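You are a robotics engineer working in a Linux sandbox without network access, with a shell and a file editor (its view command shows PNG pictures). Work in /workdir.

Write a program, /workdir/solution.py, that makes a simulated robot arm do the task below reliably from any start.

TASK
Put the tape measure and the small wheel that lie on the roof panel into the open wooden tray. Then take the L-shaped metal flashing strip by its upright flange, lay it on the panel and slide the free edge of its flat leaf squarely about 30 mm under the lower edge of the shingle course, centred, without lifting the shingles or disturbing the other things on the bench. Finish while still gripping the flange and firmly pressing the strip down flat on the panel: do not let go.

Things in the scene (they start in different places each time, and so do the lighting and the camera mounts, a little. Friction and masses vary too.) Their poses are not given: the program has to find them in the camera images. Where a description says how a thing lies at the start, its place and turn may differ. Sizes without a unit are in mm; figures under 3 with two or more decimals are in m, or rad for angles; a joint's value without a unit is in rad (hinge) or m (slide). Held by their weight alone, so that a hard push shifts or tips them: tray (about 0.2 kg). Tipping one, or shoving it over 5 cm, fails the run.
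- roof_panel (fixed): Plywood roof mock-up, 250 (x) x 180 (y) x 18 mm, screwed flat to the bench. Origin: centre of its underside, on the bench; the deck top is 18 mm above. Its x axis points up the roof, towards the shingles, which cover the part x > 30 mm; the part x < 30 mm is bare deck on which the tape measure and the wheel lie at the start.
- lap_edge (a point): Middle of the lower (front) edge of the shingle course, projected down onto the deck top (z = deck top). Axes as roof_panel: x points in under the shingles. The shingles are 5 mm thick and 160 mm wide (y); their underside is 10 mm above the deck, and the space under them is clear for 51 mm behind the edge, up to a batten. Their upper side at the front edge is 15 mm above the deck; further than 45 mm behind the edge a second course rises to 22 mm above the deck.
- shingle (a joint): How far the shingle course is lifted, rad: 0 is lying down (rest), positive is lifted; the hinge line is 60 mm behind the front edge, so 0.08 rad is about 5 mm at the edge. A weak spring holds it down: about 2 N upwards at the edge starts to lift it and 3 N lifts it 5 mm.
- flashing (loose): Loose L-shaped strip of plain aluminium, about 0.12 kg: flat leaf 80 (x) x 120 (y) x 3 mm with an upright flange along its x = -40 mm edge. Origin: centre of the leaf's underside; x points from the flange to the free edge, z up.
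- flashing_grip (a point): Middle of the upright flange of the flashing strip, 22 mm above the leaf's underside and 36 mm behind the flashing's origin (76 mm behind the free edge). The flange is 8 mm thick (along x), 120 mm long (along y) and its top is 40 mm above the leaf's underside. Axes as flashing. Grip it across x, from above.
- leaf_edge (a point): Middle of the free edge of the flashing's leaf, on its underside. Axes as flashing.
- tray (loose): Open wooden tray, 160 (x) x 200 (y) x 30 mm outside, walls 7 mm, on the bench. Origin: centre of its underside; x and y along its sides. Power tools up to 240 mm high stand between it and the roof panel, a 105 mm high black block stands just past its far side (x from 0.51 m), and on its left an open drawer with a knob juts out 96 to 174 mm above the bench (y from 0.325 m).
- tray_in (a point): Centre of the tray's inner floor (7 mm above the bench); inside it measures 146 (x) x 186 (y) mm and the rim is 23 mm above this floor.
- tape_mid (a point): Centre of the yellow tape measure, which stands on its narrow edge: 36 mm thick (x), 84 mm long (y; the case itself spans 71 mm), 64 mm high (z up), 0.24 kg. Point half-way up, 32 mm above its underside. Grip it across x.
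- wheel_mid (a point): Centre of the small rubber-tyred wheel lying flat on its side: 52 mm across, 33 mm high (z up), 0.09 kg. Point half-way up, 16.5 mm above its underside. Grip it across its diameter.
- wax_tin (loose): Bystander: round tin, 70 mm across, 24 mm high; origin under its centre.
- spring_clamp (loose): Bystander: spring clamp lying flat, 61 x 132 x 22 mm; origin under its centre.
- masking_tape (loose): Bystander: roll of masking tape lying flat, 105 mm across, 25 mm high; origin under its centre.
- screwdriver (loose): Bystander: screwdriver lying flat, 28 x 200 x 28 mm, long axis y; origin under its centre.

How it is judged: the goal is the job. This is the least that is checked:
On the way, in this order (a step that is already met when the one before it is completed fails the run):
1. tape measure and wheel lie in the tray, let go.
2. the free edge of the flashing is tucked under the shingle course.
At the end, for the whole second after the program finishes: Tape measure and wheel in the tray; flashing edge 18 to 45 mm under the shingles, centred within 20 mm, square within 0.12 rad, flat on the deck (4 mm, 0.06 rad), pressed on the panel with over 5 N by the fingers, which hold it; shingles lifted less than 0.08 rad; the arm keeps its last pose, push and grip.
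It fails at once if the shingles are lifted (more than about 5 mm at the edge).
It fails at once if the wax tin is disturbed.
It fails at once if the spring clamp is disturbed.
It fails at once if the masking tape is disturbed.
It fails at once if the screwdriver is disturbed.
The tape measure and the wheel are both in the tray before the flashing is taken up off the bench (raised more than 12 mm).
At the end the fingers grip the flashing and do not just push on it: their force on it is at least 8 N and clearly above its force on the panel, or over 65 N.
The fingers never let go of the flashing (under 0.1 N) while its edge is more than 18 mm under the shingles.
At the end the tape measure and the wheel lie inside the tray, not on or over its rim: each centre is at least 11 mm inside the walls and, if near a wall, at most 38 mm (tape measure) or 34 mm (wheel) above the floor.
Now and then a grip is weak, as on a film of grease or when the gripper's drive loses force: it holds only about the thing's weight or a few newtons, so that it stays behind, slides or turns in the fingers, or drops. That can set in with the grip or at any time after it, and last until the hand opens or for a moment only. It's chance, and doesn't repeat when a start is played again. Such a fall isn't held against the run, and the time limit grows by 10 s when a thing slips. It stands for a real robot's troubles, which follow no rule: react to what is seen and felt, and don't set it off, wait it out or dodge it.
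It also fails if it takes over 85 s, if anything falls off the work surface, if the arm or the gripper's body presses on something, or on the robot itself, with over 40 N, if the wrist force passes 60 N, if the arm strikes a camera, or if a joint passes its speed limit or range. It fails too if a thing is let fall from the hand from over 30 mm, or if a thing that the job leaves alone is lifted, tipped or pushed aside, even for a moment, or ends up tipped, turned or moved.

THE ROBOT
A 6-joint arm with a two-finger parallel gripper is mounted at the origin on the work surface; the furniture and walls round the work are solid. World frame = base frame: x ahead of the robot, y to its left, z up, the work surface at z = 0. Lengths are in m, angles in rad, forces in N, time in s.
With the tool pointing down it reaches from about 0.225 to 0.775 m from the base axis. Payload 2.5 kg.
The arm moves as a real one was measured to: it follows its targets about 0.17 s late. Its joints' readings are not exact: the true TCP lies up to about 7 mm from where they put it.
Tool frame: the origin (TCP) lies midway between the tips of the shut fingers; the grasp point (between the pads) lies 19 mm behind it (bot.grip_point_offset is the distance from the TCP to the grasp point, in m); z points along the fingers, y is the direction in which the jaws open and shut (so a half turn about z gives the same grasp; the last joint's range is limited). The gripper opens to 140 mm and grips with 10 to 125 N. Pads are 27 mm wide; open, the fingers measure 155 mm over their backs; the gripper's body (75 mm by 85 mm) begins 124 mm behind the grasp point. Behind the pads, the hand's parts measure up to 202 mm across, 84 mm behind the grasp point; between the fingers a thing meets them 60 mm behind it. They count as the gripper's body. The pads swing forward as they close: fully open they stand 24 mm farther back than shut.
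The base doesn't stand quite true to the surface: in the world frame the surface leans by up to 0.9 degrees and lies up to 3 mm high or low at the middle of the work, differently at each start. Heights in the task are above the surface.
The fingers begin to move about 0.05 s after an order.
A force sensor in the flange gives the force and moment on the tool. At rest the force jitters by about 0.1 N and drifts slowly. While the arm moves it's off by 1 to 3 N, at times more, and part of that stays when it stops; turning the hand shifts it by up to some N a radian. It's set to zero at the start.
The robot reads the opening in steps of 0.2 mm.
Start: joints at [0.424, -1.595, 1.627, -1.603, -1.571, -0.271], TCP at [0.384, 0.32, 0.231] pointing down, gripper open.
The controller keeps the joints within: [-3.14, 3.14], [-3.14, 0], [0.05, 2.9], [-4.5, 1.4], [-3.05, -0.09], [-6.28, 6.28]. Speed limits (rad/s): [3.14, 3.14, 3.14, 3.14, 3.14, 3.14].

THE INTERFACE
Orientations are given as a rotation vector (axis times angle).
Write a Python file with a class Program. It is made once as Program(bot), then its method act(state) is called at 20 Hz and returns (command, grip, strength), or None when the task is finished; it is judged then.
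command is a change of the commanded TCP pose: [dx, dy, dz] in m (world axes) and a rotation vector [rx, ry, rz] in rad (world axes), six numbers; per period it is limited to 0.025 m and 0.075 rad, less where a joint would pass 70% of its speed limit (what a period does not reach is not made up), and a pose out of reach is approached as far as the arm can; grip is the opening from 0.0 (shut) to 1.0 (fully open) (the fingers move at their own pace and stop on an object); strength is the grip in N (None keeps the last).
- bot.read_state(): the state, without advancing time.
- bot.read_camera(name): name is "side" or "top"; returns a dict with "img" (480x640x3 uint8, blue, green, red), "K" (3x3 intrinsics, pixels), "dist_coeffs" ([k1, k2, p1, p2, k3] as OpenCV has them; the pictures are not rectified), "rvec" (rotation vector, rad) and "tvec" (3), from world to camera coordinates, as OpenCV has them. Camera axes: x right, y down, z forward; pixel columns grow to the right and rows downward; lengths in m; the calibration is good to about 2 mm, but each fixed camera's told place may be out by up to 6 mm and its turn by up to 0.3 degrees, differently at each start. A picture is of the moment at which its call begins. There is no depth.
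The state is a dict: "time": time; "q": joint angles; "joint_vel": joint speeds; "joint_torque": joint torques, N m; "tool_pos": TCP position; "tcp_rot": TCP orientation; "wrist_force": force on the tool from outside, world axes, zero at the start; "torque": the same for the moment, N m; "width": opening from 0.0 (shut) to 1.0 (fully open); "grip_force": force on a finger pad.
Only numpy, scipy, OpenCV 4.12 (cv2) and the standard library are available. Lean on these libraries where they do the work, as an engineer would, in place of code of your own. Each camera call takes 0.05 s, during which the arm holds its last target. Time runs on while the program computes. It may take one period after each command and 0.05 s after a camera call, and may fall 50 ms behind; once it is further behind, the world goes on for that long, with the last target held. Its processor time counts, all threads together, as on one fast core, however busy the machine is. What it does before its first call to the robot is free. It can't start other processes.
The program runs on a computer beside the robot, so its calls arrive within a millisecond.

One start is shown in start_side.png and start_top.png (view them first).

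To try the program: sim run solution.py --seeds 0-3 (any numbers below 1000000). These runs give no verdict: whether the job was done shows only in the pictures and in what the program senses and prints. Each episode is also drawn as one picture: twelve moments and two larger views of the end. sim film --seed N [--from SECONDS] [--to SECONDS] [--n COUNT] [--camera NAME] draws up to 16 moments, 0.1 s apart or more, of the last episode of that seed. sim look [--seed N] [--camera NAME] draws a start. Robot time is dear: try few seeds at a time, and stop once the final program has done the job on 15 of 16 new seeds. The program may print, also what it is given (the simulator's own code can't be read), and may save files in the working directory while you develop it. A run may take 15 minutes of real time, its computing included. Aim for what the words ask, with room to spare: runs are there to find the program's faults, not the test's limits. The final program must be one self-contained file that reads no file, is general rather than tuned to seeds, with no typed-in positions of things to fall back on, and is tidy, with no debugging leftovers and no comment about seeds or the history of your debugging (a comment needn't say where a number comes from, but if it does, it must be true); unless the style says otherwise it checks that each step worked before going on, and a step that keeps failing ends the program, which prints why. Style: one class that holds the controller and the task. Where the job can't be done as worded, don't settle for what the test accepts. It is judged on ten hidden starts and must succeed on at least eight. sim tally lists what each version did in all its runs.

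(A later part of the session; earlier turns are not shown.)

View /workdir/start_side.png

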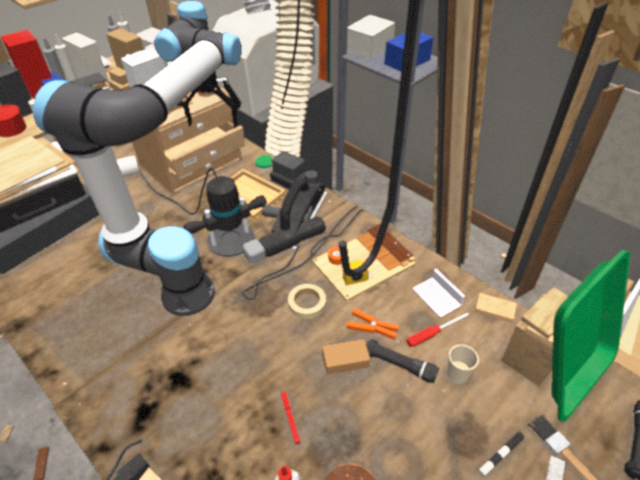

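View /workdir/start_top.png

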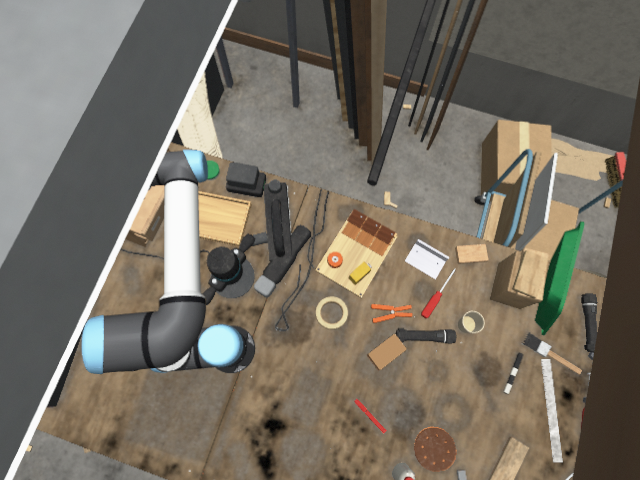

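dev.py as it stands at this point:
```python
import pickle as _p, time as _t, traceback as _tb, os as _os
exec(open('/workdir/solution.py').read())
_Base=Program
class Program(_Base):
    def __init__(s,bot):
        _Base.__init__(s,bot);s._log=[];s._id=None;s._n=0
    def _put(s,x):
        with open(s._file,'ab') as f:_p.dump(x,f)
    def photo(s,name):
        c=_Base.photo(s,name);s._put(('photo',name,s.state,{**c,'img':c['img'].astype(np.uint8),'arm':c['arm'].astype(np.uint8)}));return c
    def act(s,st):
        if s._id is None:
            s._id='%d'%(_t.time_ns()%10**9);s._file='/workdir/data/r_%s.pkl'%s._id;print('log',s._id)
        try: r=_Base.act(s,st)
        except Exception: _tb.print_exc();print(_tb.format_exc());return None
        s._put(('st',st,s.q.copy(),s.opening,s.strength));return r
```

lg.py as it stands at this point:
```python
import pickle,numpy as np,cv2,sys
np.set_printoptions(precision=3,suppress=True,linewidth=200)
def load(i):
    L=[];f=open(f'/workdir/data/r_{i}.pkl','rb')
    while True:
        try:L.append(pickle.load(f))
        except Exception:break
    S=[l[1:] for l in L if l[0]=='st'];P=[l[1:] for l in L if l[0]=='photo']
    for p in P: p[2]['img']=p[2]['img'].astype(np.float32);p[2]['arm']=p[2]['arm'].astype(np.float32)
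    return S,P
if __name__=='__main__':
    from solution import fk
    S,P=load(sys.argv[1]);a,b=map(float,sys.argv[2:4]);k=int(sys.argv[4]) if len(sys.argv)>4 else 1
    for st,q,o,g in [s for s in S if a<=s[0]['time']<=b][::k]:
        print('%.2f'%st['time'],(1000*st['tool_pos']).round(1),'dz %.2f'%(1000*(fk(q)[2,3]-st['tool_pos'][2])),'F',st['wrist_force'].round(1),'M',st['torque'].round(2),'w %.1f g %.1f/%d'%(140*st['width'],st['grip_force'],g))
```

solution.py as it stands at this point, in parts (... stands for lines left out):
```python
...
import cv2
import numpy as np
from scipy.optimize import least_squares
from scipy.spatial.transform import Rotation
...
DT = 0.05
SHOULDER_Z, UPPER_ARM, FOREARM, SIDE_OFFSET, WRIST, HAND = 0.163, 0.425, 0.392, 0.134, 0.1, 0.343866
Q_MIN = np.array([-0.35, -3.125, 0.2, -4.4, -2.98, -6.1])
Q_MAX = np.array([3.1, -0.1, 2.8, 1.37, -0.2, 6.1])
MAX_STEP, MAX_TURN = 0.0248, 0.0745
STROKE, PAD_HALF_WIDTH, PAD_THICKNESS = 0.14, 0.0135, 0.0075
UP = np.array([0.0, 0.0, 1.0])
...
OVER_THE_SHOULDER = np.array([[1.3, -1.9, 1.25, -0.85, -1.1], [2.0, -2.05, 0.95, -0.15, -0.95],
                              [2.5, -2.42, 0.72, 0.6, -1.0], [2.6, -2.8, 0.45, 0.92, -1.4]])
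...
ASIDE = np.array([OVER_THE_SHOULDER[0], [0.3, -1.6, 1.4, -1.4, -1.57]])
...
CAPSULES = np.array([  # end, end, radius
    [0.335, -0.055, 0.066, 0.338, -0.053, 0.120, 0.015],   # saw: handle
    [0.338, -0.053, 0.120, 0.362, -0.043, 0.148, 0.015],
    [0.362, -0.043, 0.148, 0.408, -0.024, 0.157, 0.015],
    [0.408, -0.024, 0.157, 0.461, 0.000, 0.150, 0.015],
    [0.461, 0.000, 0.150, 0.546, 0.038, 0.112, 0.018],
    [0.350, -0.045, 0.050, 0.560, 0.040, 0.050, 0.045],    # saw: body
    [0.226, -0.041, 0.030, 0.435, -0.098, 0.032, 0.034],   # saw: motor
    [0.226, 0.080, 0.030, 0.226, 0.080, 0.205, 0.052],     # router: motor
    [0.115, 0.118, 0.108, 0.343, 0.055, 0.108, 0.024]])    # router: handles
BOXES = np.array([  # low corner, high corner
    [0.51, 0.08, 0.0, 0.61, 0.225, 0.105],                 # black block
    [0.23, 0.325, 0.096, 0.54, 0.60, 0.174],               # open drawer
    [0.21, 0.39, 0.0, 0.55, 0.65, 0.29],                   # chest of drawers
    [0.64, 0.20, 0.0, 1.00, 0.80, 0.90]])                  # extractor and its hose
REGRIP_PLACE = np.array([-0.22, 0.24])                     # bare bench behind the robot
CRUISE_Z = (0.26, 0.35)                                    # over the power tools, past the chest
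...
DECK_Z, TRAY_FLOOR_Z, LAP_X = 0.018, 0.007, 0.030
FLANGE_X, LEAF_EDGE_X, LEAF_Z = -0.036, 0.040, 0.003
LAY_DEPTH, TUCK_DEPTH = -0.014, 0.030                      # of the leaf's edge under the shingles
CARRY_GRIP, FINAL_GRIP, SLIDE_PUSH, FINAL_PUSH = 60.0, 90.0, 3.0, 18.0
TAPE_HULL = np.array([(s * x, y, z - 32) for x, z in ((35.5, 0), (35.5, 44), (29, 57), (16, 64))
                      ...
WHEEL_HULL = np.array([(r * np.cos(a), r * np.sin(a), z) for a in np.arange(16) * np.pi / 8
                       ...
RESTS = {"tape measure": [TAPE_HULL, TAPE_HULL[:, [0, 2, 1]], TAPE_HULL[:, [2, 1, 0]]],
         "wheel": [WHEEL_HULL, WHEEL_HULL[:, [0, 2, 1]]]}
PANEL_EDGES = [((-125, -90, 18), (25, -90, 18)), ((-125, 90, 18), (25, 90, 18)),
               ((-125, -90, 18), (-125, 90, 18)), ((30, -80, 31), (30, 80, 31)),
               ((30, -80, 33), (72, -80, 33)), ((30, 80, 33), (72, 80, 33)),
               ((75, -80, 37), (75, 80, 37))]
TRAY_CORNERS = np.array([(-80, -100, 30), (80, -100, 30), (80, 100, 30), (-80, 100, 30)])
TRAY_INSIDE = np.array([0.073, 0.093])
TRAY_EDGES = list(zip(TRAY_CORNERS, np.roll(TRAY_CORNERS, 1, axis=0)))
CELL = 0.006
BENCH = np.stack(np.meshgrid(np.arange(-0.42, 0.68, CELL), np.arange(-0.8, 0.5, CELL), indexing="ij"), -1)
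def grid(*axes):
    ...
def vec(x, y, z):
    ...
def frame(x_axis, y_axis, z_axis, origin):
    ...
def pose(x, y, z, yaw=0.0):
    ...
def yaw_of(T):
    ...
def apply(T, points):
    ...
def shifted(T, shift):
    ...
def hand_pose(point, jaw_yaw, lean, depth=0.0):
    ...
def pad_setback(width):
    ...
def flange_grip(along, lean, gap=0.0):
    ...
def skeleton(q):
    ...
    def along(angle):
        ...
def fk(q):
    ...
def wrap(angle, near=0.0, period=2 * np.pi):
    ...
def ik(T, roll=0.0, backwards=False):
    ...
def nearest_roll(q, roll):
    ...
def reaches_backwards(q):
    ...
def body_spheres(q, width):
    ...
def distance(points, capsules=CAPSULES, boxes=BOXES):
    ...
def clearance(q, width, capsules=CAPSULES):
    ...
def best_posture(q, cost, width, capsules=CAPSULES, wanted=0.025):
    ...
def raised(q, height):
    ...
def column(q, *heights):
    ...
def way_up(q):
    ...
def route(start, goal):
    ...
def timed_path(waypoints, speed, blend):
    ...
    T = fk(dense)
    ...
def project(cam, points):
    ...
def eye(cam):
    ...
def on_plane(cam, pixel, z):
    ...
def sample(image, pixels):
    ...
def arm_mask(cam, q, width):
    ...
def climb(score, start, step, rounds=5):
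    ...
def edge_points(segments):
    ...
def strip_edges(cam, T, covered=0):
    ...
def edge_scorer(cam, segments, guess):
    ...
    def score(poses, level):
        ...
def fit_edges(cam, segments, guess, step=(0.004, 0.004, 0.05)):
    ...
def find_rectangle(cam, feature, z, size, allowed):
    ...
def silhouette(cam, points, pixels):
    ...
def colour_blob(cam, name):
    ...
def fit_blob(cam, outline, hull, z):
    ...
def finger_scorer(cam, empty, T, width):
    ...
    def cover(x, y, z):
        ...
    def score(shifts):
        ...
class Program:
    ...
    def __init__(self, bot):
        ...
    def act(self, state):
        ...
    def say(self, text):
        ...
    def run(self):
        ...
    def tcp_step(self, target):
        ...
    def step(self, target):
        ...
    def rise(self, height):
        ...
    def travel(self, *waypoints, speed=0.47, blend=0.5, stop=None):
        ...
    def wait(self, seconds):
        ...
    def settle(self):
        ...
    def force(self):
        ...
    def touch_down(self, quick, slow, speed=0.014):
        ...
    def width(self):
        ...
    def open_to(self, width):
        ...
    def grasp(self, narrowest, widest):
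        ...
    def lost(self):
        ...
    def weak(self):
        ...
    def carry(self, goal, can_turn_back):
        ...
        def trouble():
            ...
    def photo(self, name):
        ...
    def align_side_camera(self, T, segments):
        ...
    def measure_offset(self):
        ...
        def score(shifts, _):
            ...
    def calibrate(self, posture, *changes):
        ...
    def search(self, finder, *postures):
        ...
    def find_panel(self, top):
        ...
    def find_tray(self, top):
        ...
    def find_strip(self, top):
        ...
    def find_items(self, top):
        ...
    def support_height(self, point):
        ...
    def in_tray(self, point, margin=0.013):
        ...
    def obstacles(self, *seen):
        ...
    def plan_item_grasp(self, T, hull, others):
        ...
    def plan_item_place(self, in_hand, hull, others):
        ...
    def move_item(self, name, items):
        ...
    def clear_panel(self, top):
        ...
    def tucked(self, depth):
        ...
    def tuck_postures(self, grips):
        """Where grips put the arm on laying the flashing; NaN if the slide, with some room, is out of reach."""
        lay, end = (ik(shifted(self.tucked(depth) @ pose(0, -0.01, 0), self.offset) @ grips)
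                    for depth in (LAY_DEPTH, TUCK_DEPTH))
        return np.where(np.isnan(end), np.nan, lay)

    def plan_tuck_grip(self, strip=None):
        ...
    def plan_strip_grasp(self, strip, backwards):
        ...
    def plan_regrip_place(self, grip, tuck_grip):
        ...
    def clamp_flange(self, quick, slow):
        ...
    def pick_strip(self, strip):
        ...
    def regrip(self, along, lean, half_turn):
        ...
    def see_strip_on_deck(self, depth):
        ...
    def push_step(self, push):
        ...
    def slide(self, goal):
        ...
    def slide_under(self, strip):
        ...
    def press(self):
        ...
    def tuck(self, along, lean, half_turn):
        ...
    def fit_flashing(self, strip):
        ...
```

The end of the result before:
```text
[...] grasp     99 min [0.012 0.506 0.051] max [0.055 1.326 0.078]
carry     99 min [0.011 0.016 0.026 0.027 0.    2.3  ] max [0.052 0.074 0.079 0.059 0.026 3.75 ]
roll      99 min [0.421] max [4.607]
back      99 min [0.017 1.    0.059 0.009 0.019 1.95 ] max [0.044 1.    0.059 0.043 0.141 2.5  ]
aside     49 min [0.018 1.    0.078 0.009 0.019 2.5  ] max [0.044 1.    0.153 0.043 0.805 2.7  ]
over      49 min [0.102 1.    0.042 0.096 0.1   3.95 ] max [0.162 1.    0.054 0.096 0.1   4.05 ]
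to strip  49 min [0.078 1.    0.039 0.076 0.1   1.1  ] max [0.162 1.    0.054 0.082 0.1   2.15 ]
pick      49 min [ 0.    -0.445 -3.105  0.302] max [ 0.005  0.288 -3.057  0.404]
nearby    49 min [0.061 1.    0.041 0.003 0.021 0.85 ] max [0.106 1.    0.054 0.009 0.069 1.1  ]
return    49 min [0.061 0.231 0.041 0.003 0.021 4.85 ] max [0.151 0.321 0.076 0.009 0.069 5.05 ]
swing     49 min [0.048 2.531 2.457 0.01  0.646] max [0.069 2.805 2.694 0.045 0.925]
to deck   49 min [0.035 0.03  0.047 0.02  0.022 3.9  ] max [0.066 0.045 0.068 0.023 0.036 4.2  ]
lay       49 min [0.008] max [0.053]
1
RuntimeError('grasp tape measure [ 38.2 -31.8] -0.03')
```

```bash
cd /workdir; cat > probe7.py <<'E'
exec(open('/workdir/solution.py').read())
B=Program
class Program(B):
    def run(s):
        top=s.photo('top');s.empty=top,s.photo('side');s.panel=s.find_panel(top);s.align_side_camera(s.panel,PANEL_EDGES)
        show=nearest_roll(ik(hand_pose(s.panel[:3,3]+(0,.045,.13),-.35,.75)),s.q[5])
        s.offset=yield from s.calibrate(show);print(s.offset);s.opening=.01
        for sx,yaw in((.42,-.33),(.47,-.33),(.50,-.45)):
            W=pose(0,0,0,-.33)[:3,:3]@[sx,.134,.27];T=hand_pose(W,yaw,1.2,HAND);q=nearest_roll(ik(T),s.q[5])
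            yield from s.travel(raised(s.q,.04),raised(q,.03),q)
            while clearance(q,.01,s.obstacles())>.009:q=raised(q,-.001)
            yield from s.travel(q,speed=.1);yield from s.wait(.6);t0=s.state['joint_torque'].copy()
            for i in range(200):
                yield from s.rise(-.00015)
                d=s.state['joint_torque']-t0
                if abs(d[1:3]).max()>1.0 : break
            print(sx,yaw,'model clearance at touch',clearance(s.state['q'],.01,s.obstacles()).round(4),d.round(1),i)
            yield from s.rise(.005);yield from s.wait(.2)
E
sim run probe7.py --seeds 7
```

```text
seed 7: stopped at 18.72 s: the force at the wrist passed 60 N (18.72 s, 0.29 s of it while the program computed)
  peaks (forces smoothed over 0.04 s; joint_speed as a share of its limit): {'wrist_N': 60.0, 'joint_speed': 0.43}
  printed:
    [ 0.0065   0.001   -0.00075]
    0.42 -0.33 model clearance at touch -0.0023 [0.  0.3 1.5 0.2 0.1 0. ] 91
    0.47 -0.33 model clearance at touch -0.0013 [ 0.   0.9  1.   0.1 -0.  -0. ] 67
seed 7 drawn, picture: /workdir/pics/film_38_7.png
1 run
```

```bash
cd /workdir; python3 - <<'E'
s=open('solution.py').read()
s=s.replace('''        lay, end = (ik(shifted(self.tucked(depth) @ pose(0, -0.01, 0), self.offset) @ grips)
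                    for depth in (LAY_DEPTH, TUCK_DEPTH))
        return np.where(np.isnan(end), np.nan, lay)
''','''        lay, *limits = (ik(shifted(self.tucked(depth) @ pose(0, aside, 0), self.offset) @ grips)
                        for depth, aside in ((LAY_DEPTH, 0), (LAY_DEPTH, -0.007), (TUCK_DEPTH, -0.007)))
        return np.where(np.isnan(sum(limits)), np.nan, lay)
''')
open('solution.py','w').write(s)
d=open('dev.py').read()
d+='''    def measure_offset(s):
        o=_Base.measure_offset(s);s.say('  offset %s'%(None if o is None else (1000*o).round(1)));return o
    def touch_down(s,quick,slow,speed=.014):
        z=fk(s.q)[2,3];r=yield from _Base.touch_down(s,quick,slow,speed);s.say('  touch %s after %.1f of %.0f+%.0f'%(r,1000*(z-fk(s.q)[2,3]),1000*quick,1000*slow));return r
    def grasp(s,a,b):
        r=yield from _Base.grasp(s,a,b);s.say('  grasp %.1f mm, lean %.0f, clearance %.0f'%(1000*s.held_width,np.degrees(np.arccos(-fk(s.q)[2,2])),1000*clearance(s.q,s.held_width,s.obstacles())));return r
    def see_strip_on_deck(s,depth):
        r=yield from _Base.see_strip_on_deck(s,depth)
        if r is not None:
            e=np.linalg.inv(s.tucked(depth))@r;s.say('  strip error %s %.3f'%((1000*e[:2,3]).round(1),yaw_of(e)))
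        return r
'''
open('dev.py','w').write(d)
E
sim run dev.py --seeds 1,6,7,8 | grep -v "drawn"
```

```text
seed 1: ran (56.58 s, 1.03 s of it while the program computed)
  peaks (forces smoothed over 0.04 s; joint_speed as a share of its limit): {'wrist_N': 21.76, 'joint_speed': 0.48}
  printed:
    log 110085405
      3.0 s    offset [ 9.  -5.8  2.8]
      5.0 s    grasp 47.4 mm, lean 38, clearance 27
     10.3 s    touch True after 37.9 of 25+24
     15.3 s    grasp 64.8 mm, lean 58, clearance 22
     21.2 s    touch True after 30.5 of 25+24
     24.1 s  the tape measure and the wheel are in the tray
     28.5 s    offset [ 5.8 -4.8 -5.5]
     33.0 s    touch True after 7.8 of 0+18
     33.4 s    grasp 6.0 mm, lean 13, clearance 150
     40.8 s    touch True after 51.0 of 45+35
     43.6 s    touch True after 6.7 of 0+50
     44.0 s    grasp 6.3 mm, lean 42, clearance 312
     50.3 s    touch True after 42.4 of 37+16
     51.5 s    touch True after 2.8 of 0+14
     51.8 s    grasp 6.3 mm, lean 42, clearance 16
     51.9 s    strip error [-0.3  5.5] 0.007
     54.1 s    strip error [-1.5 -0.2] -0.030
     54.1 s  the edge is 29 mm under the shingles, -0 mm off centre, -0.03 rad off square
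     55.3 s  pressing with 17 N, gripping with 91 N
seed 6: ran (59.68 s, 0.58 s of it while the program computed)
  peaks (forces smoothed over 0.04 s; joint_speed as a share of its limit): {'wrist_N': 43.16, 'joint_speed': 0.46}
  printed:
    log 830569326
      2.9 s    offset [ 4.2 -0.   0.5]
      4.8 s    grasp 68.2 mm, lean 37, clearance 37
      9.9 s    touch True after 35.3 of 25+24
     15.1 s    grasp 47.0 mm, lean 60, clearance 21
     15.2 s  the grip went weak; putting the thing back
     16.7 s    touch False after 12.2 of 4+8
     20.2 s    grasp 47.0 mm, lean 65, clearance 21
     24.8 s    touch True after 33.6 of 25+24
     27.8 s  the tape measure and the wheel are in the tray
     32.3 s    offset [ 1.2  3.5 -5. ]
     36.6 s    touch True after 8.6 of 0+18
     37.0 s    grasp 6.0 mm, lean 16, clearance 69
     44.1 s    touch True after 44.6 of 45+35
     47.1 s    touch True after 5.0 of 0+50
     47.4 s    grasp 6.3 mm, lean 43, clearance 293
     53.5 s    touch True after 38.7 of 37+16
     54.6 s    touch True after 2.1 of 0+17
     54.9 s    grasp 6.3 mm, lean 43, clearance 53
     55.0 s    strip error [0.  5.9] -0.025
     57.2 s    strip error [-0.  -2.1] 0.022
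     57.2 s  the edge is 30 mm under the shingles, -2 mm off centre, 0.02 rad off square
     58.4 s  pressing with 17 N, gripping with 91 N
seed 7: ran (58.56 s, 0.76 s of it while the program computed)
  peaks (forces smoothed over 0.04 s; joint_speed as a share of its limit): {'wrist_N': 17.7, 'joint_speed': 0.44}
  printed:
    log 654629220
      3.0 s    offset [ 6.5  1.  -0.8]
      4.9 s    grasp 48.2 mm, lean 30, clearance 27
      9.1 s    touch True after 28.2 of 25+24
     13.6 s    grasp 67.9 mm, lean 52, clearance 44
     17.8 s    touch True after 28.4 of 25+24
     20.8 s  the tape measure and the wheel are in the tray
     25.2 s    offset [ 1.8  3.  -6.8]
     29.2 s    touch True after 7.8 of 0+18
     29.6 s    grasp 6.2 mm, lean 4, clearance 109
     37.4 s    touch True after 55.2 of 45+35
     40.3 s    touch True after 6.7 of 0+50
     40.7 s    grasp 6.2 mm, lean 38, clearance 305
     46.6 s    touch True after 37.6 of 37+16
     47.8 s    touch True after 3.0 of 0+18
     48.1 s    grasp 6.2 mm, lean 38, clearance 46
     48.2 s    strip error [1.5 6.6] -0.022
     50.4 s    strip error [-0.6 -1.9] 0.008
     50.4 s  the edge is 29 mm under the shingles, -2 mm off centre, 0.01 rad off square
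     50.5 s  the flashing is not seated firmly; drawing it back out
     53.6 s    touch True after 1.3 of 0+17
     53.9 s    grasp 6.2 mm, lean 38, clearance 46
     53.9 s    strip error [1.7 6.2] -0.022
     56.2 s    strip error [-0.5  0.3] -0.012
     56.2 s  the edge is 29 mm under the shingles, 0 mm off centre, -0.01 rad off square
     57.3 s  pressing with 17 N, gripping with 91 N
seed 8: ran (56.06 s, 1.01 s of it while the program computed)
  peaks (forces smoothed over 0.04 s; joint_speed as a share of its limit): {'wrist_N': 18.42, 'joint_speed': 0.48}
  printed:
    log 657479666
      3.1 s    offset [2.8 3.  2. ]
      5.1 s    grasp 67.2 mm, lean 36, clearance 26
     11.2 s    touch True after 37.3 of 25+24
     15.9 s    grasp 47.0 mm, lean 59, clearance 24
     20.6 s    touch True after 36.7 of 25+24
     23.6 s  the tape measure and the wheel are in the tray
     28.0 s    offset [ 0.5  7.  -2.5]
     33.0 s    touch True after 10.6 of 0+18
     33.3 s    grasp 6.2 mm, lean 0, clearance 112
     40.7 s    touch True after 49.6 of 45+35
     43.5 s    touch True after 5.8 of 0+50
     43.9 s    grasp 6.3 mm, lean 41, clearance 255
     50.1 s    touch True after 42.5 of 37+16
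     51.2 s    touch True after 1.9 of 0+14
     51.5 s    grasp 6.3 mm, lean 41, clearance 13
     51.5 s    strip error [-1.1  1.3] -0.002
     53.7 s    strip error [-1.4 -0.3] -0.045
     53.7 s  the edge is 29 mm under the shingles, -0 mm off centre, -0.05 rad off square
     54.8 s  pressing with 17 N, gripping with 91 N
4 run
```

```bash
cd /workdir; python3 lg.py 830569326 14.8 17.4 2; echo; python3 lg.py 830569326 43.2 44.4; echo; python3 lg.py 654629220 48.6 54 3; echo; python3 lg.py 110085405 43.3 44.3 2;  python3 lg.py 110085405 50 52 2
python3 - <<'E'
from lg import *
from solution import *
ims=[]
for i in('110085405','830569326','657479666'):
  S,P=load(i);pr=Program(None);pr.panel=pr.find_panel(P[0][2]);col=[]
  for (n,st,c),dep in zip(P[-2:],(LAY_DEPTH,TUCK_DEPTH)):
    e=pr.tucked(dep);ed=strip_edges(c,e,max(0,1000*dep));T,q=fit_edges(c,ed,e,(.002,.008,.02));print(q)
    u,v=project(c,pr.panel[:3,3]).astype(int);f=9
    im=np.clip(cv2.resize(c['img'][v-30:v+30,u-33:u+33],None,fx=f,fy=f,interpolation=cv2.INTER_CUBIC),0,255).astype(np.uint8)
    for p in project(c,apply(T,edge_points(ed)[0])): cv2.circle(im,tuple(((p-(u-33,v-30)+.5)*f).astype(int)),2,(0,0,255) if c['arm'][int(p[1]+.5),int(p[0]+.5)]<.5 else(255,0,0),-1)
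    col.append(im)
  ims.append(np.vstack(col))
cv2.imwrite('o0.png',np.hstack(ims))
E
```

View /workdir/o0.png

```text
14.80 [ 399.  -315.    36.2] dz -0.11 F [-1.4 -6.4  3.9] M [ 1.25 -0.62  0.18] w 82.1 g 0.0/60
14.90 [ 399.  -315.    36.1] dz -0.01 F [-1.7 -6.   4.1] M [ 1.25 -0.62  0.19] w 59.7 g 0.0/60
15.00 [ 399.1 -315.1   36.4] dz -0.24 F [-1.6 -6.4  5.8] M [ 0.75 -0.41  0.2 ] w 47.0 g 61.6/60
15.10 [ 399.1 -315.1   36.4] dz 0.10 F [-1.2 -6.3  5.8] M [ 0.73 -0.42  0.23] w 47.0 g 61.6/60
15.20 [ 399.1 -315.    36.4] dz 5.57 F [-0.6 -6.   4.1] M [ 1.16 -0.66  0.27] w 47.9 g 46.3/60
15.30 [ 399.  -315.    37.6] dz 4.63 F [-1.7 -6.3  3. ] M [ 1.33 -0.65  0.11] w 50.4 g 2.6/60
15.40 [ 399.3 -315.1   40.4] dz 2.92 F [-1.1 -5.9  3.2] M [ 1.28 -0.6   0.13] w 50.4 g 1.8/60
15.50 [ 399.3 -315.1   41.9] dz 2.87 F [-1.3 -6.4  3.1] M [ 1.27 -0.63  0.15] w 50.4 g 1.6/60
15.60 [ 399.3 -315.1   43.3] dz 2.55 F [-1.2 -6.4  2.7] M [ 1.21 -0.68  0.27] w 50.4 g 1.6/60
15.70 [ 399.1 -315.    44.6] dz 1.51 F [-1.3 -6.1  3.3] M [ 1.22 -0.68  0.25] w 50.3 g 2.0/60
15.80 [ 399.1 -315.    45.6] dz 0.57 F [-0.8 -6.5  3.1] M [ 1.21 -0.67  0.24] w 50.1 g 2.0/60
15.90 [ 399. -315.   46.] dz 0.17 F [-1.  -6.4  2.8] M [ 1.21 -0.69  0.25] w 50.1 g 2.0/60
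16.00 [ 399.  -315.    46.1] dz 0.03 F [-0.8 -6.6  2.9] M [ 1.22 -0.69  0.25] w 50.1 g 2.0/60
16.10 [ 399.  -315.    46.1] dz -3.48 F [-1.2 -6.4  3. ] M [ 1.2  -0.67  0.23] w 50.1 g 2.0/60
16.20 [ 399.  -315.    45.1] dz -4.93 F [-1.6 -6.6  4. ] M [ 1.12 -0.49  0.08] w 50.1 g 2.7/60
16.30 [ 399.  -315.    42.7] dz -3.88 F [-1.7 -6.6  3.7] M [ 1.16 -0.53  0.11] w 50.3 g 2.3/60
16.40 [ 399.  -315.    40.6] dz -3.21 F [-1.1 -6.5  4. ] M [ 1.2  -0.6   0.16] w 50.4 g 2.1/60
16.50 [ 399. -315.   39.] dz -2.99 F [-1.4 -6.3  3.7] M [ 1.2  -0.6   0.16] w 50.4 g 2.0/60
16.60 [ 399.  -315.    37.5] dz -2.92 F [-1.1 -6.2  3.5] M [ 1.2  -0.59  0.14] w 50.4 g 2.0/60
16.70 [ 399.  -315.    36.1] dz -2.21 F [-1.1 -6.5  3.6] M [ 1.19 -0.59  0.16] w 50.6 g 2.0/60
16.80 [ 399.  -315.    34.8] dz -0.89 F [-1.4 -6.4  3.7] M [ 1.26 -0.64  0.19] w 60.4 g 0.0/60
16.90 [ 399.  -315.    34.1] dz 1.55 F [-1.3 -6.7  3.7] M [ 1.25 -0.63  0.19] w 69.1 g 0.0/60
17.00 [ 398.9 -314.9   34.3] dz 12.36 F [-1.3 -6.5  3.1] M [ 1.28 -0.65  0.19] w 69.1 g 0.0/60
17.10 [ 399.1 -315.    38. ] dz 34.96 F [-1.6 -6.3  2.4] M [ 1.39 -0.71  0.18] w 69.1 g 0.0/60
17.20 [ 399.9 -315.3   50.7] dz 61.68 F [-1.4 -6.5  1.1] M [ 1.44 -0.75  0.17] w 69.1 g 0.0/60
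17.30 [ 401.5 -315.9   76.2] dz 80.77 F [-2.  -6.   1.8] M [ 1.43 -0.74  0.17] w 69.1 g 0.0/60
17.40 [ 403.  -316.4  112.7] dz 87.51 F [-1.6 -4.9  2. ] M [ 1.32 -0.69  0.2 ] w 69.1 g 0.0/60

43.23 [-222.6  236.3   44.4] dz -7.16 F [-1.5  0.3 -1.7] M [ 0.54 -0.32 -0.05] w 6.0 g 62.2/60
43.28 [-222.6  236.3   42.6] dz -7.16 F [-1.2  0.1 -1.6] M [ 0.51 -0.31 -0.05] w 6.0 g 62.2/60
43.33 [-222.6  236.3   40.9] dz -7.17 F [-0.9 -0.5 -1.5] M [ 0.52 -0.32 -0.05] w 6.0 g 62.2/60
43.38 [-222.6  236.3   39.1] dz -7.16 F [-0.7 -0.  -1.5] M [ 0.52 -0.31 -0.05] w 6.0 g 62.2/60
43.43 [-222.6  236.3   37.4] dz -7.17 F [-1.2 -0.  -1.6] M [ 0.52 -0.31 -0.06] w 6.0 g 62.2/60
43.48 [-222.6  236.3   35.6] dz -7.16 F [-0.9 -0.3 -1.6] M [ 0.53 -0.32 -0.06] w 6.0 g 62.2/60
43.53 [-222.6  236.3   33.9] dz -7.16 F [-1.3 -0.1 -1.9] M [ 0.52 -0.31 -0.05] w 6.0 g 62.2/60
43.58 [-222.6  236.3   32.1] dz -7.16 F [-1.1 -0.1 -2. ] M [ 0.53 -0.31 -0.07] w 6.0 g 62.2/60
43.63 [-222.6  236.3   30.4] dz -7.16 F [-1.5 -0.2 -1.7] M [ 0.54 -0.3  -0.05] w 6.0 g 62.2/60
43.68 [-222.6  236.3   28.6] dz -7.16 F [-1.2  0.2 -1.6] M [ 0.52 -0.3  -0.05] w 6.0 g 62.2/60
43.73 [-222.6  236.3   26.9] dz -7.16 F [-1.3 -0.1 -1.4] M [ 0.52 -0.3  -0.05] w 6.0 g 62.2/60
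43.78 [-222.6  236.3   25.1] dz -7.15 F [-1.1  0.2 -1.9] M [ 0.53 -0.3  -0.06] w 6.0 g 62.2/60
43.83 [-222.6  236.3   23.4] dz -6.11 F [-1.2  0.4 -1.5] M [ 0.53 -0.3  -0.06] w 6.0 g 62.2/60
43.88 [-222.6  236.3   21.6] dz -5.06 F [-1.5  0.3 -2. ] M [ 0.54 -0.3  -0.06] w 6.0 g 62.2/60
43.93 [-222.6  236.3   20.1] dz -4.23 F [-1.2  0.1 -1.5] M [ 0.54 -0.3  -0.06] w 6.0 g 62.2/60
43.98 [-222.7  236.3   18.9] dz 4.00 F [ 4.8 -3.4 30.7] M [-2.62  0.27  0.5 ] w 6.0 g 65.1/60
44.03 [-223.1  236.9   18.7] dz 0.16 F [ 5.8 -9.6 53.3] M [-6.25  0.99  0.99] w 6.0 g 67.5/60
44.08 [-223.1  236.9   19.1] dz -0.22 F [-1.6 -0.6  3.1] M [ 0.15  0.68 -0.12] w 6.0 g 62.3/60
44.13 [-222.8  236.6   19.4] dz -0.50 F [-1.8  0.2  1.2] M [ 0.41  0.17 -0.11] w 6.0 g 62.4/60
44.18 [-222.8  236.6   19.4] dz -0.46 F [-1.1  0.1  2. ] M [ 0.44  0.19 -0.13] w 6.0 g 62.3/60
44.23 [-222.7  236.4   19.2] dz -0.29 F [-0.9 -0.2 -0.9] M [ 0.45 -0.28 -0.05] w 15.9 g 0.0/60
44.28 [-222.6  236.3   19. ] dz -0.15 F [-1.3 -0.1 -1.1] M [ 0.46 -0.25 -0.06] w 27.9 g 0.0/60
44.33 [-222.6  236.3   19. ] dz 1.05 F [-1.3  0.1 -1.2] M [ 0.48 -0.25 -0.07] w 29.9 g 0.0/60
44.38 [-222.6  236.3   18.9] dz 3.33 F [-1.2 -0.1 -1.1] M [ 0.48 -0.24 -0.05] w 29.9 g 0.0/60

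48.61 [ 423.2 -230.5   35. ] dz -0.21 F [-2.5 -0.8  2.5] M [ 0.82 -0.4  -0.11] w 7.5 g 14.3/60
48.76 [ 424.4 -233.5   35. ] dz -0.19 F [-3.  -0.9  2.7] M [ 0.75 -0.31 -0.18] w 7.5 g 14.3/60
48.91 [ 427.3 -235.3   35. ] dz -0.22 F [-3.1 -1.4  2.7] M [ 0.73 -0.3  -0.18] w 7.5 g 14.3/60
49.06 [ 430.6 -236.9   35. ] dz -0.23 F [-3.3 -1.4  2.6] M [ 0.69 -0.3  -0.18] w 7.5 g 14.3/60
49.21 [ 434.  -238.4   34.9] dz -0.24 F [-3.2 -1.   2.7] M [ 0.68 -0.29 -0.19] w 7.5 g 14.3/60
49.36 [ 437.4 -239.9   34.9] dz -0.26 F [-3.1 -1.3  3. ] M [ 0.67 -0.28 -0.2 ] w 7.5 g 14.3/60
49.51 [ 440.8 -241.3   34.9] dz -0.26 F [-3.8 -1.3  2.9] M [ 0.65 -0.26 -0.22] w 7.5 g 14.3/60
49.66 [ 444.2 -242.8   34.9] dz -0.26 F [-3.1 -0.8  2.9] M [ 0.63 -0.25 -0.22] w 7.7 g 14.3/60
49.81 [ 447.6 -244.3   34.9] dz -0.27 F [-3.  -1.6  3.3] M [ 0.6  -0.25 -0.22] w 7.7 g 14.3/60
49.96 [ 451.  -245.8   34.9] dz -0.28 F [-3.7 -1.4  3.1] M [ 0.59 -0.24 -0.23] w 7.7 g 14.3/60
50.11 [ 454.4 -247.3   34.9] dz -0.30 F [-3.5 -1.6  3.3] M [ 0.57 -0.25 -0.21] w 7.7 g 14.3/60
50.26 [ 457.1 -248.4   34.9] dz -0.29 F [-3.1 -1.1  3.6] M [ 0.57 -0.25 -0.2 ] w 7.7 g 14.3/60
50.46 [ 457.9 -248.8   34.9] dz -0.42 F [-3.3 -1.1  3.8] M [ 0.55 -0.24 -0.23] w 7.7 g 14.3/90
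50.61 [ 457.4 -248.4   34.8] dz -0.39 F [-2.  -1.8  3.2] M [ 0.45 -0.64  0.08] w 7.7 g 14.2/90
50.76 [ 455.  -246.8   34.8] dz -0.35 F [-1.8 -2.1  2.9] M [ 0.46 -0.61  0.07] w 7.7 g 14.2/90
50.91 [ 452.  -244.8   34.8] dz -0.36 F [-1.8 -2.2  3.5] M [ 0.47 -0.63  0.07] w 7.7 g 14.2/90
51.06 [ 448.9 -242.8   34.8] dz -0.37 F [-1.6 -2.1  2.9] M [ 0.48 -0.62  0.07] w 7.7 g 14.2/90
51.21 [ 445.8 -240.8   34.7] dz -0.34 F [-1.9 -2.1  3.2] M [ 0.48 -0.64  0.09] w 7.7 g 14.2/90
51.36 [ 442.7 -238.8   34.7] dz -0.35 F [-1.5 -2.2  3. ] M [ 0.5  -0.63  0.08] w 7.7 g 14.2/90
51.51 [ 439.6 -236.7   34.7] dz -0.35 F [-1.9 -2.   2.8] M [ 0.5  -0.63  0.08] w 7.7 g 14.2/90
51.66 [ 436.5 -234.7   34.6] dz -0.35 F [-1.6 -1.9  2.9] M [ 0.49 -0.62  0.08] w 7.7 g 14.2/90
51.81 [ 433.4 -232.7   34.6] dz -0.34 F [-1.6 -2.2  3. ] M [ 0.49 -0.63  0.07] w 7.7 g 14.2/90
51.96 [ 430.3 -230.6   34.6] dz -0.33 F [-1.7 -2.1  3.1] M [ 0.5  -0.63  0.08] w 7.7 g 14.2/90
52.11 [ 427.2 -228.6   34.6] dz -0.33 F [-1.7 -2.   2.9] M [ 0.5  -0.63  0.07] w 7.7 g 14.2/90
52.26 [ 424.1 -226.6   34.5] dz -0.32 F [-1.7 -2.   2.8] M [ 0.51 -0.62  0.06] w 7.7 g 14.2/90
52.41 [ 422.4 -225.4   34.5] dz -0.31 F [-2.1 -2.2  3. ] M [ 0.49 -0.63  0.07] w 7.7 g 14.2/90
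52.56 [ 422.  -225.2   34.5] dz -0.31 F [-1.8 -2.1  2.8] M [ 0.49 -0.64  0.08] w 7.7 g 14.2/90
52.71 [ 421.7 -225.    34.3] dz 0.92 F [-2.7 -1.4  1.4] M [ 0.9  -0.28 -0.12] w 20.0 g 0.5/90
52.86 [ 421.7 -224.9   34.9] dz 0.32 F [-2.4 -1.5  0.6] M [ 1.02 -0.43 -0.05] w 20.0 g 0.0/90
53.01 [ 421.7 -224.9   35.2] dz 0.05 F [-2.3 -1.4  0.6] M [ 1.03 -0.44 -0.05] w 20.0 g 0.0/90
53.16 [ 421.7 -224.9   35.1] dz -1.13 F [-2.4 -1.3  1.1] M [ 1.03 -0.45 -0.05] w 20.0 g 0.0/90
53.31 [ 421.7 -225.    34.4] dz -1.58 F [-2.5 -1.6  1. ] M [ 0.93 -0.39 -0.06] w 20.0 g 0.3/90
53.46 [ 421.9 -225.2   33.8] dz 0.13 F [-3.5  0.1  8.5] M [ 0.05  0.33 -0.33] w 20.0 g 4.0/90
53.61 [ 421.8 -225.    34.6] dz 0.34 F [-2.4 -1.4  1.1] M [ 1.   -0.45 -0.05] w 20.0 g 0.0/60
53.76 [ 421.8 -225.1   34.9] dz -0.05 F [-2.6 -1.7  2.7] M [ 0.58 -0.43 -0.1 ] w 6.2 g 60.9/60
53.91 [ 421.8 -225.1   35. ] dz -0.16 F [-2.3 -1.6  1.9] M [ 0.69 -0.55 -0.  ] w 6.2 g 60.9/60

43.33 [-232.   225.7   22.7] dz -1.64 F [-0.8 -1.  -0.8] M [-0.99  0.87  0.01] w 29.9 g 0.0/60
43.42 [-232.   225.7   22. ] dz -1.65 F [-0.5 -1.   0.2] M [-0.85  0.76 -0.  ] w 29.9 g 0.4/60
43.52 [-232.1  226.    21.4] dz 0.21 F [-0.4 -2.9  6.3] M [-0.24 -0.07 -0.27] w 29.9 g 3.7/60
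43.62 [-232.1  225.8   22.4] dz 0.23 F [-0.7 -0.8 -0.3] M [-0.95  0.85  0.  ] w 29.9 g 0.0/60
43.73 [-232.   225.7   22.2] dz 0.43 F [-0.6 -1.2 -1.2] M [-0.96  0.89  0.01] w 29.9 g 0.0/60
43.83 [-232.   225.7   22.5] dz 0.19 F [ 0.3 -4.2 -1.2] M [-0.77  0.91 -0.04] w 7.9 g 8.8/60
43.92 [-232.1  226.1   22.9] dz -0.27 F [-0.1 -0.3  2.9] M [-0.05  0.57 -0.01] w 6.3 g 59.2/60
44.02 [-232.2  226.1   23. ] dz 1.49 F [-0.4  0.   2.4] M [-0.09  0.64  0.02] w 6.3 g 59.2/60
44.12 [-232.1  226.    23.3] dz 12.03 F [-0.6 -0.4  0.2] M [-0.58  0.87  0.07] w 6.3 g 59.2/60
44.23 [-232.3  225.8   26.7] dz 35.04 F [-1.1 -1.2 -3.5] M [-1.33  1.12 -0.01] w 6.3 g 59.0/60
50.02 [ 398.1 -233.6   36.5] dz -2.80 F [-6.2  6.3 -1.6] M [ 1.51 -0.22 -0.15] w 6.3 g 59.0/60
50.12 [ 398.2 -233.8   35.4] dz 4.00 F [-6.3  7.4  3.3] M [ 0.42  0.03 -0.26] w 6.3 g 59.3/60
50.23 [ 398.2 -234.    35.4] dz -0.03 F [-6.   4.5  1.9] M [ 0.16 -0.09 -0.09] w 6.3 g 59.2/60
50.33 [ 398.2 -233.7   35.9] dz -0.54 F [-6.   5.8 -0.1] M [ 0.99 -0.25 -0.03] w 6.3 g 59.0/60
50.42 [ 398.1 -233.7   35.5] dz 0.82 F [-6.2  5.8 -0.3] M [ 1.24 -0.2  -0.15] w 19.8 g 0.0/60
50.52 [ 398.1 -233.6   35.5] dz 0.83 F [-6.1  6.  -0.3] M [ 1.25 -0.2  -0.14] w 20.0 g 0.0/60
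50.62 [ 398.1 -233.7   36. ] dz 0.33 F [-5.7  5.9 -0.1] M [ 1.23 -0.19 -0.14] w 20.0 g 0.0/60
50.73 [ 398.2 -233.7   36.3] dz 0.09 F [-6.2  5.7  0.1] M [ 1.22 -0.2  -0.13] w 20.0 g 0.0/60
50.83 [ 398.1 -233.7   36.3] dz -0.36 F [-5.9  5.7 -0.5] M [ 1.24 -0.2  -0.13] w 20.0 g 0.0/60
50.92 [ 398.1 -233.7   36.3] dz -1.14 F [-5.9  5.8 -0.4] M [ 1.22 -0.19 -0.14] w 20.0 g 0.0/60
51.02 [ 398.1 -233.7   35.8] dz -1.49 F [-5.8  6.1 -0.3] M [ 1.23 -0.18 -0.15] w 20.0 g 0.0/60
51.12 [ 398.1 -233.7   35.2] dz -1.60 F [-5.7  5.9 -0.8] M [ 1.24 -0.19 -0.14] w 20.0 g 0.0/60
51.23 [ 398.1 -233.7   34.4] dz -1.63 F [-6.1  5.8 -0.5] M [ 1.24 -0.2  -0.14] w 20.0 g 0.0/60
51.33 [ 398.2 -233.8   33.7] dz -1.78 F [-6.3  7.   2.1] M [ 0.81 -0.07 -0.22] w 20.0 g 1.5/60
51.42 [ 398.3 -233.9   33.4] dz 0.13 F [-7.3  9.2  8.2] M [ 0.12  0.25 -0.45] w 20.0 g 4.4/60
51.52 [ 398.2 -233.7   34.3] dz 0.25 F [-6.   5.8 -0.2] M [ 1.18 -0.2  -0.16] w 20.0 g 0.0/60
51.62 [ 398.2 -233.7   34.1] dz 0.39 F [-5.7  5.5 -0.6] M [ 1.09 -0.27 -0.09] w 20.0 g 0.2/60
51.73 [ 398.2 -233.7   34.4] dz 0.10 F [-5.6  5.7 -0.8] M [ 1.23 -0.24 -0.09] w 6.3 g 60.7/60
51.83 [ 398.1 -233.7   34.5] dz 0.08 F [-5.8  5.6 -0.9] M [ 1.31 -0.24 -0.1 ] w 6.3 g 60.6/60
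0.460576243214793
0.5019070519341363
0.4759540557861328
0.45399606929105873
0.5016923073010567
0.47950994703504773
```

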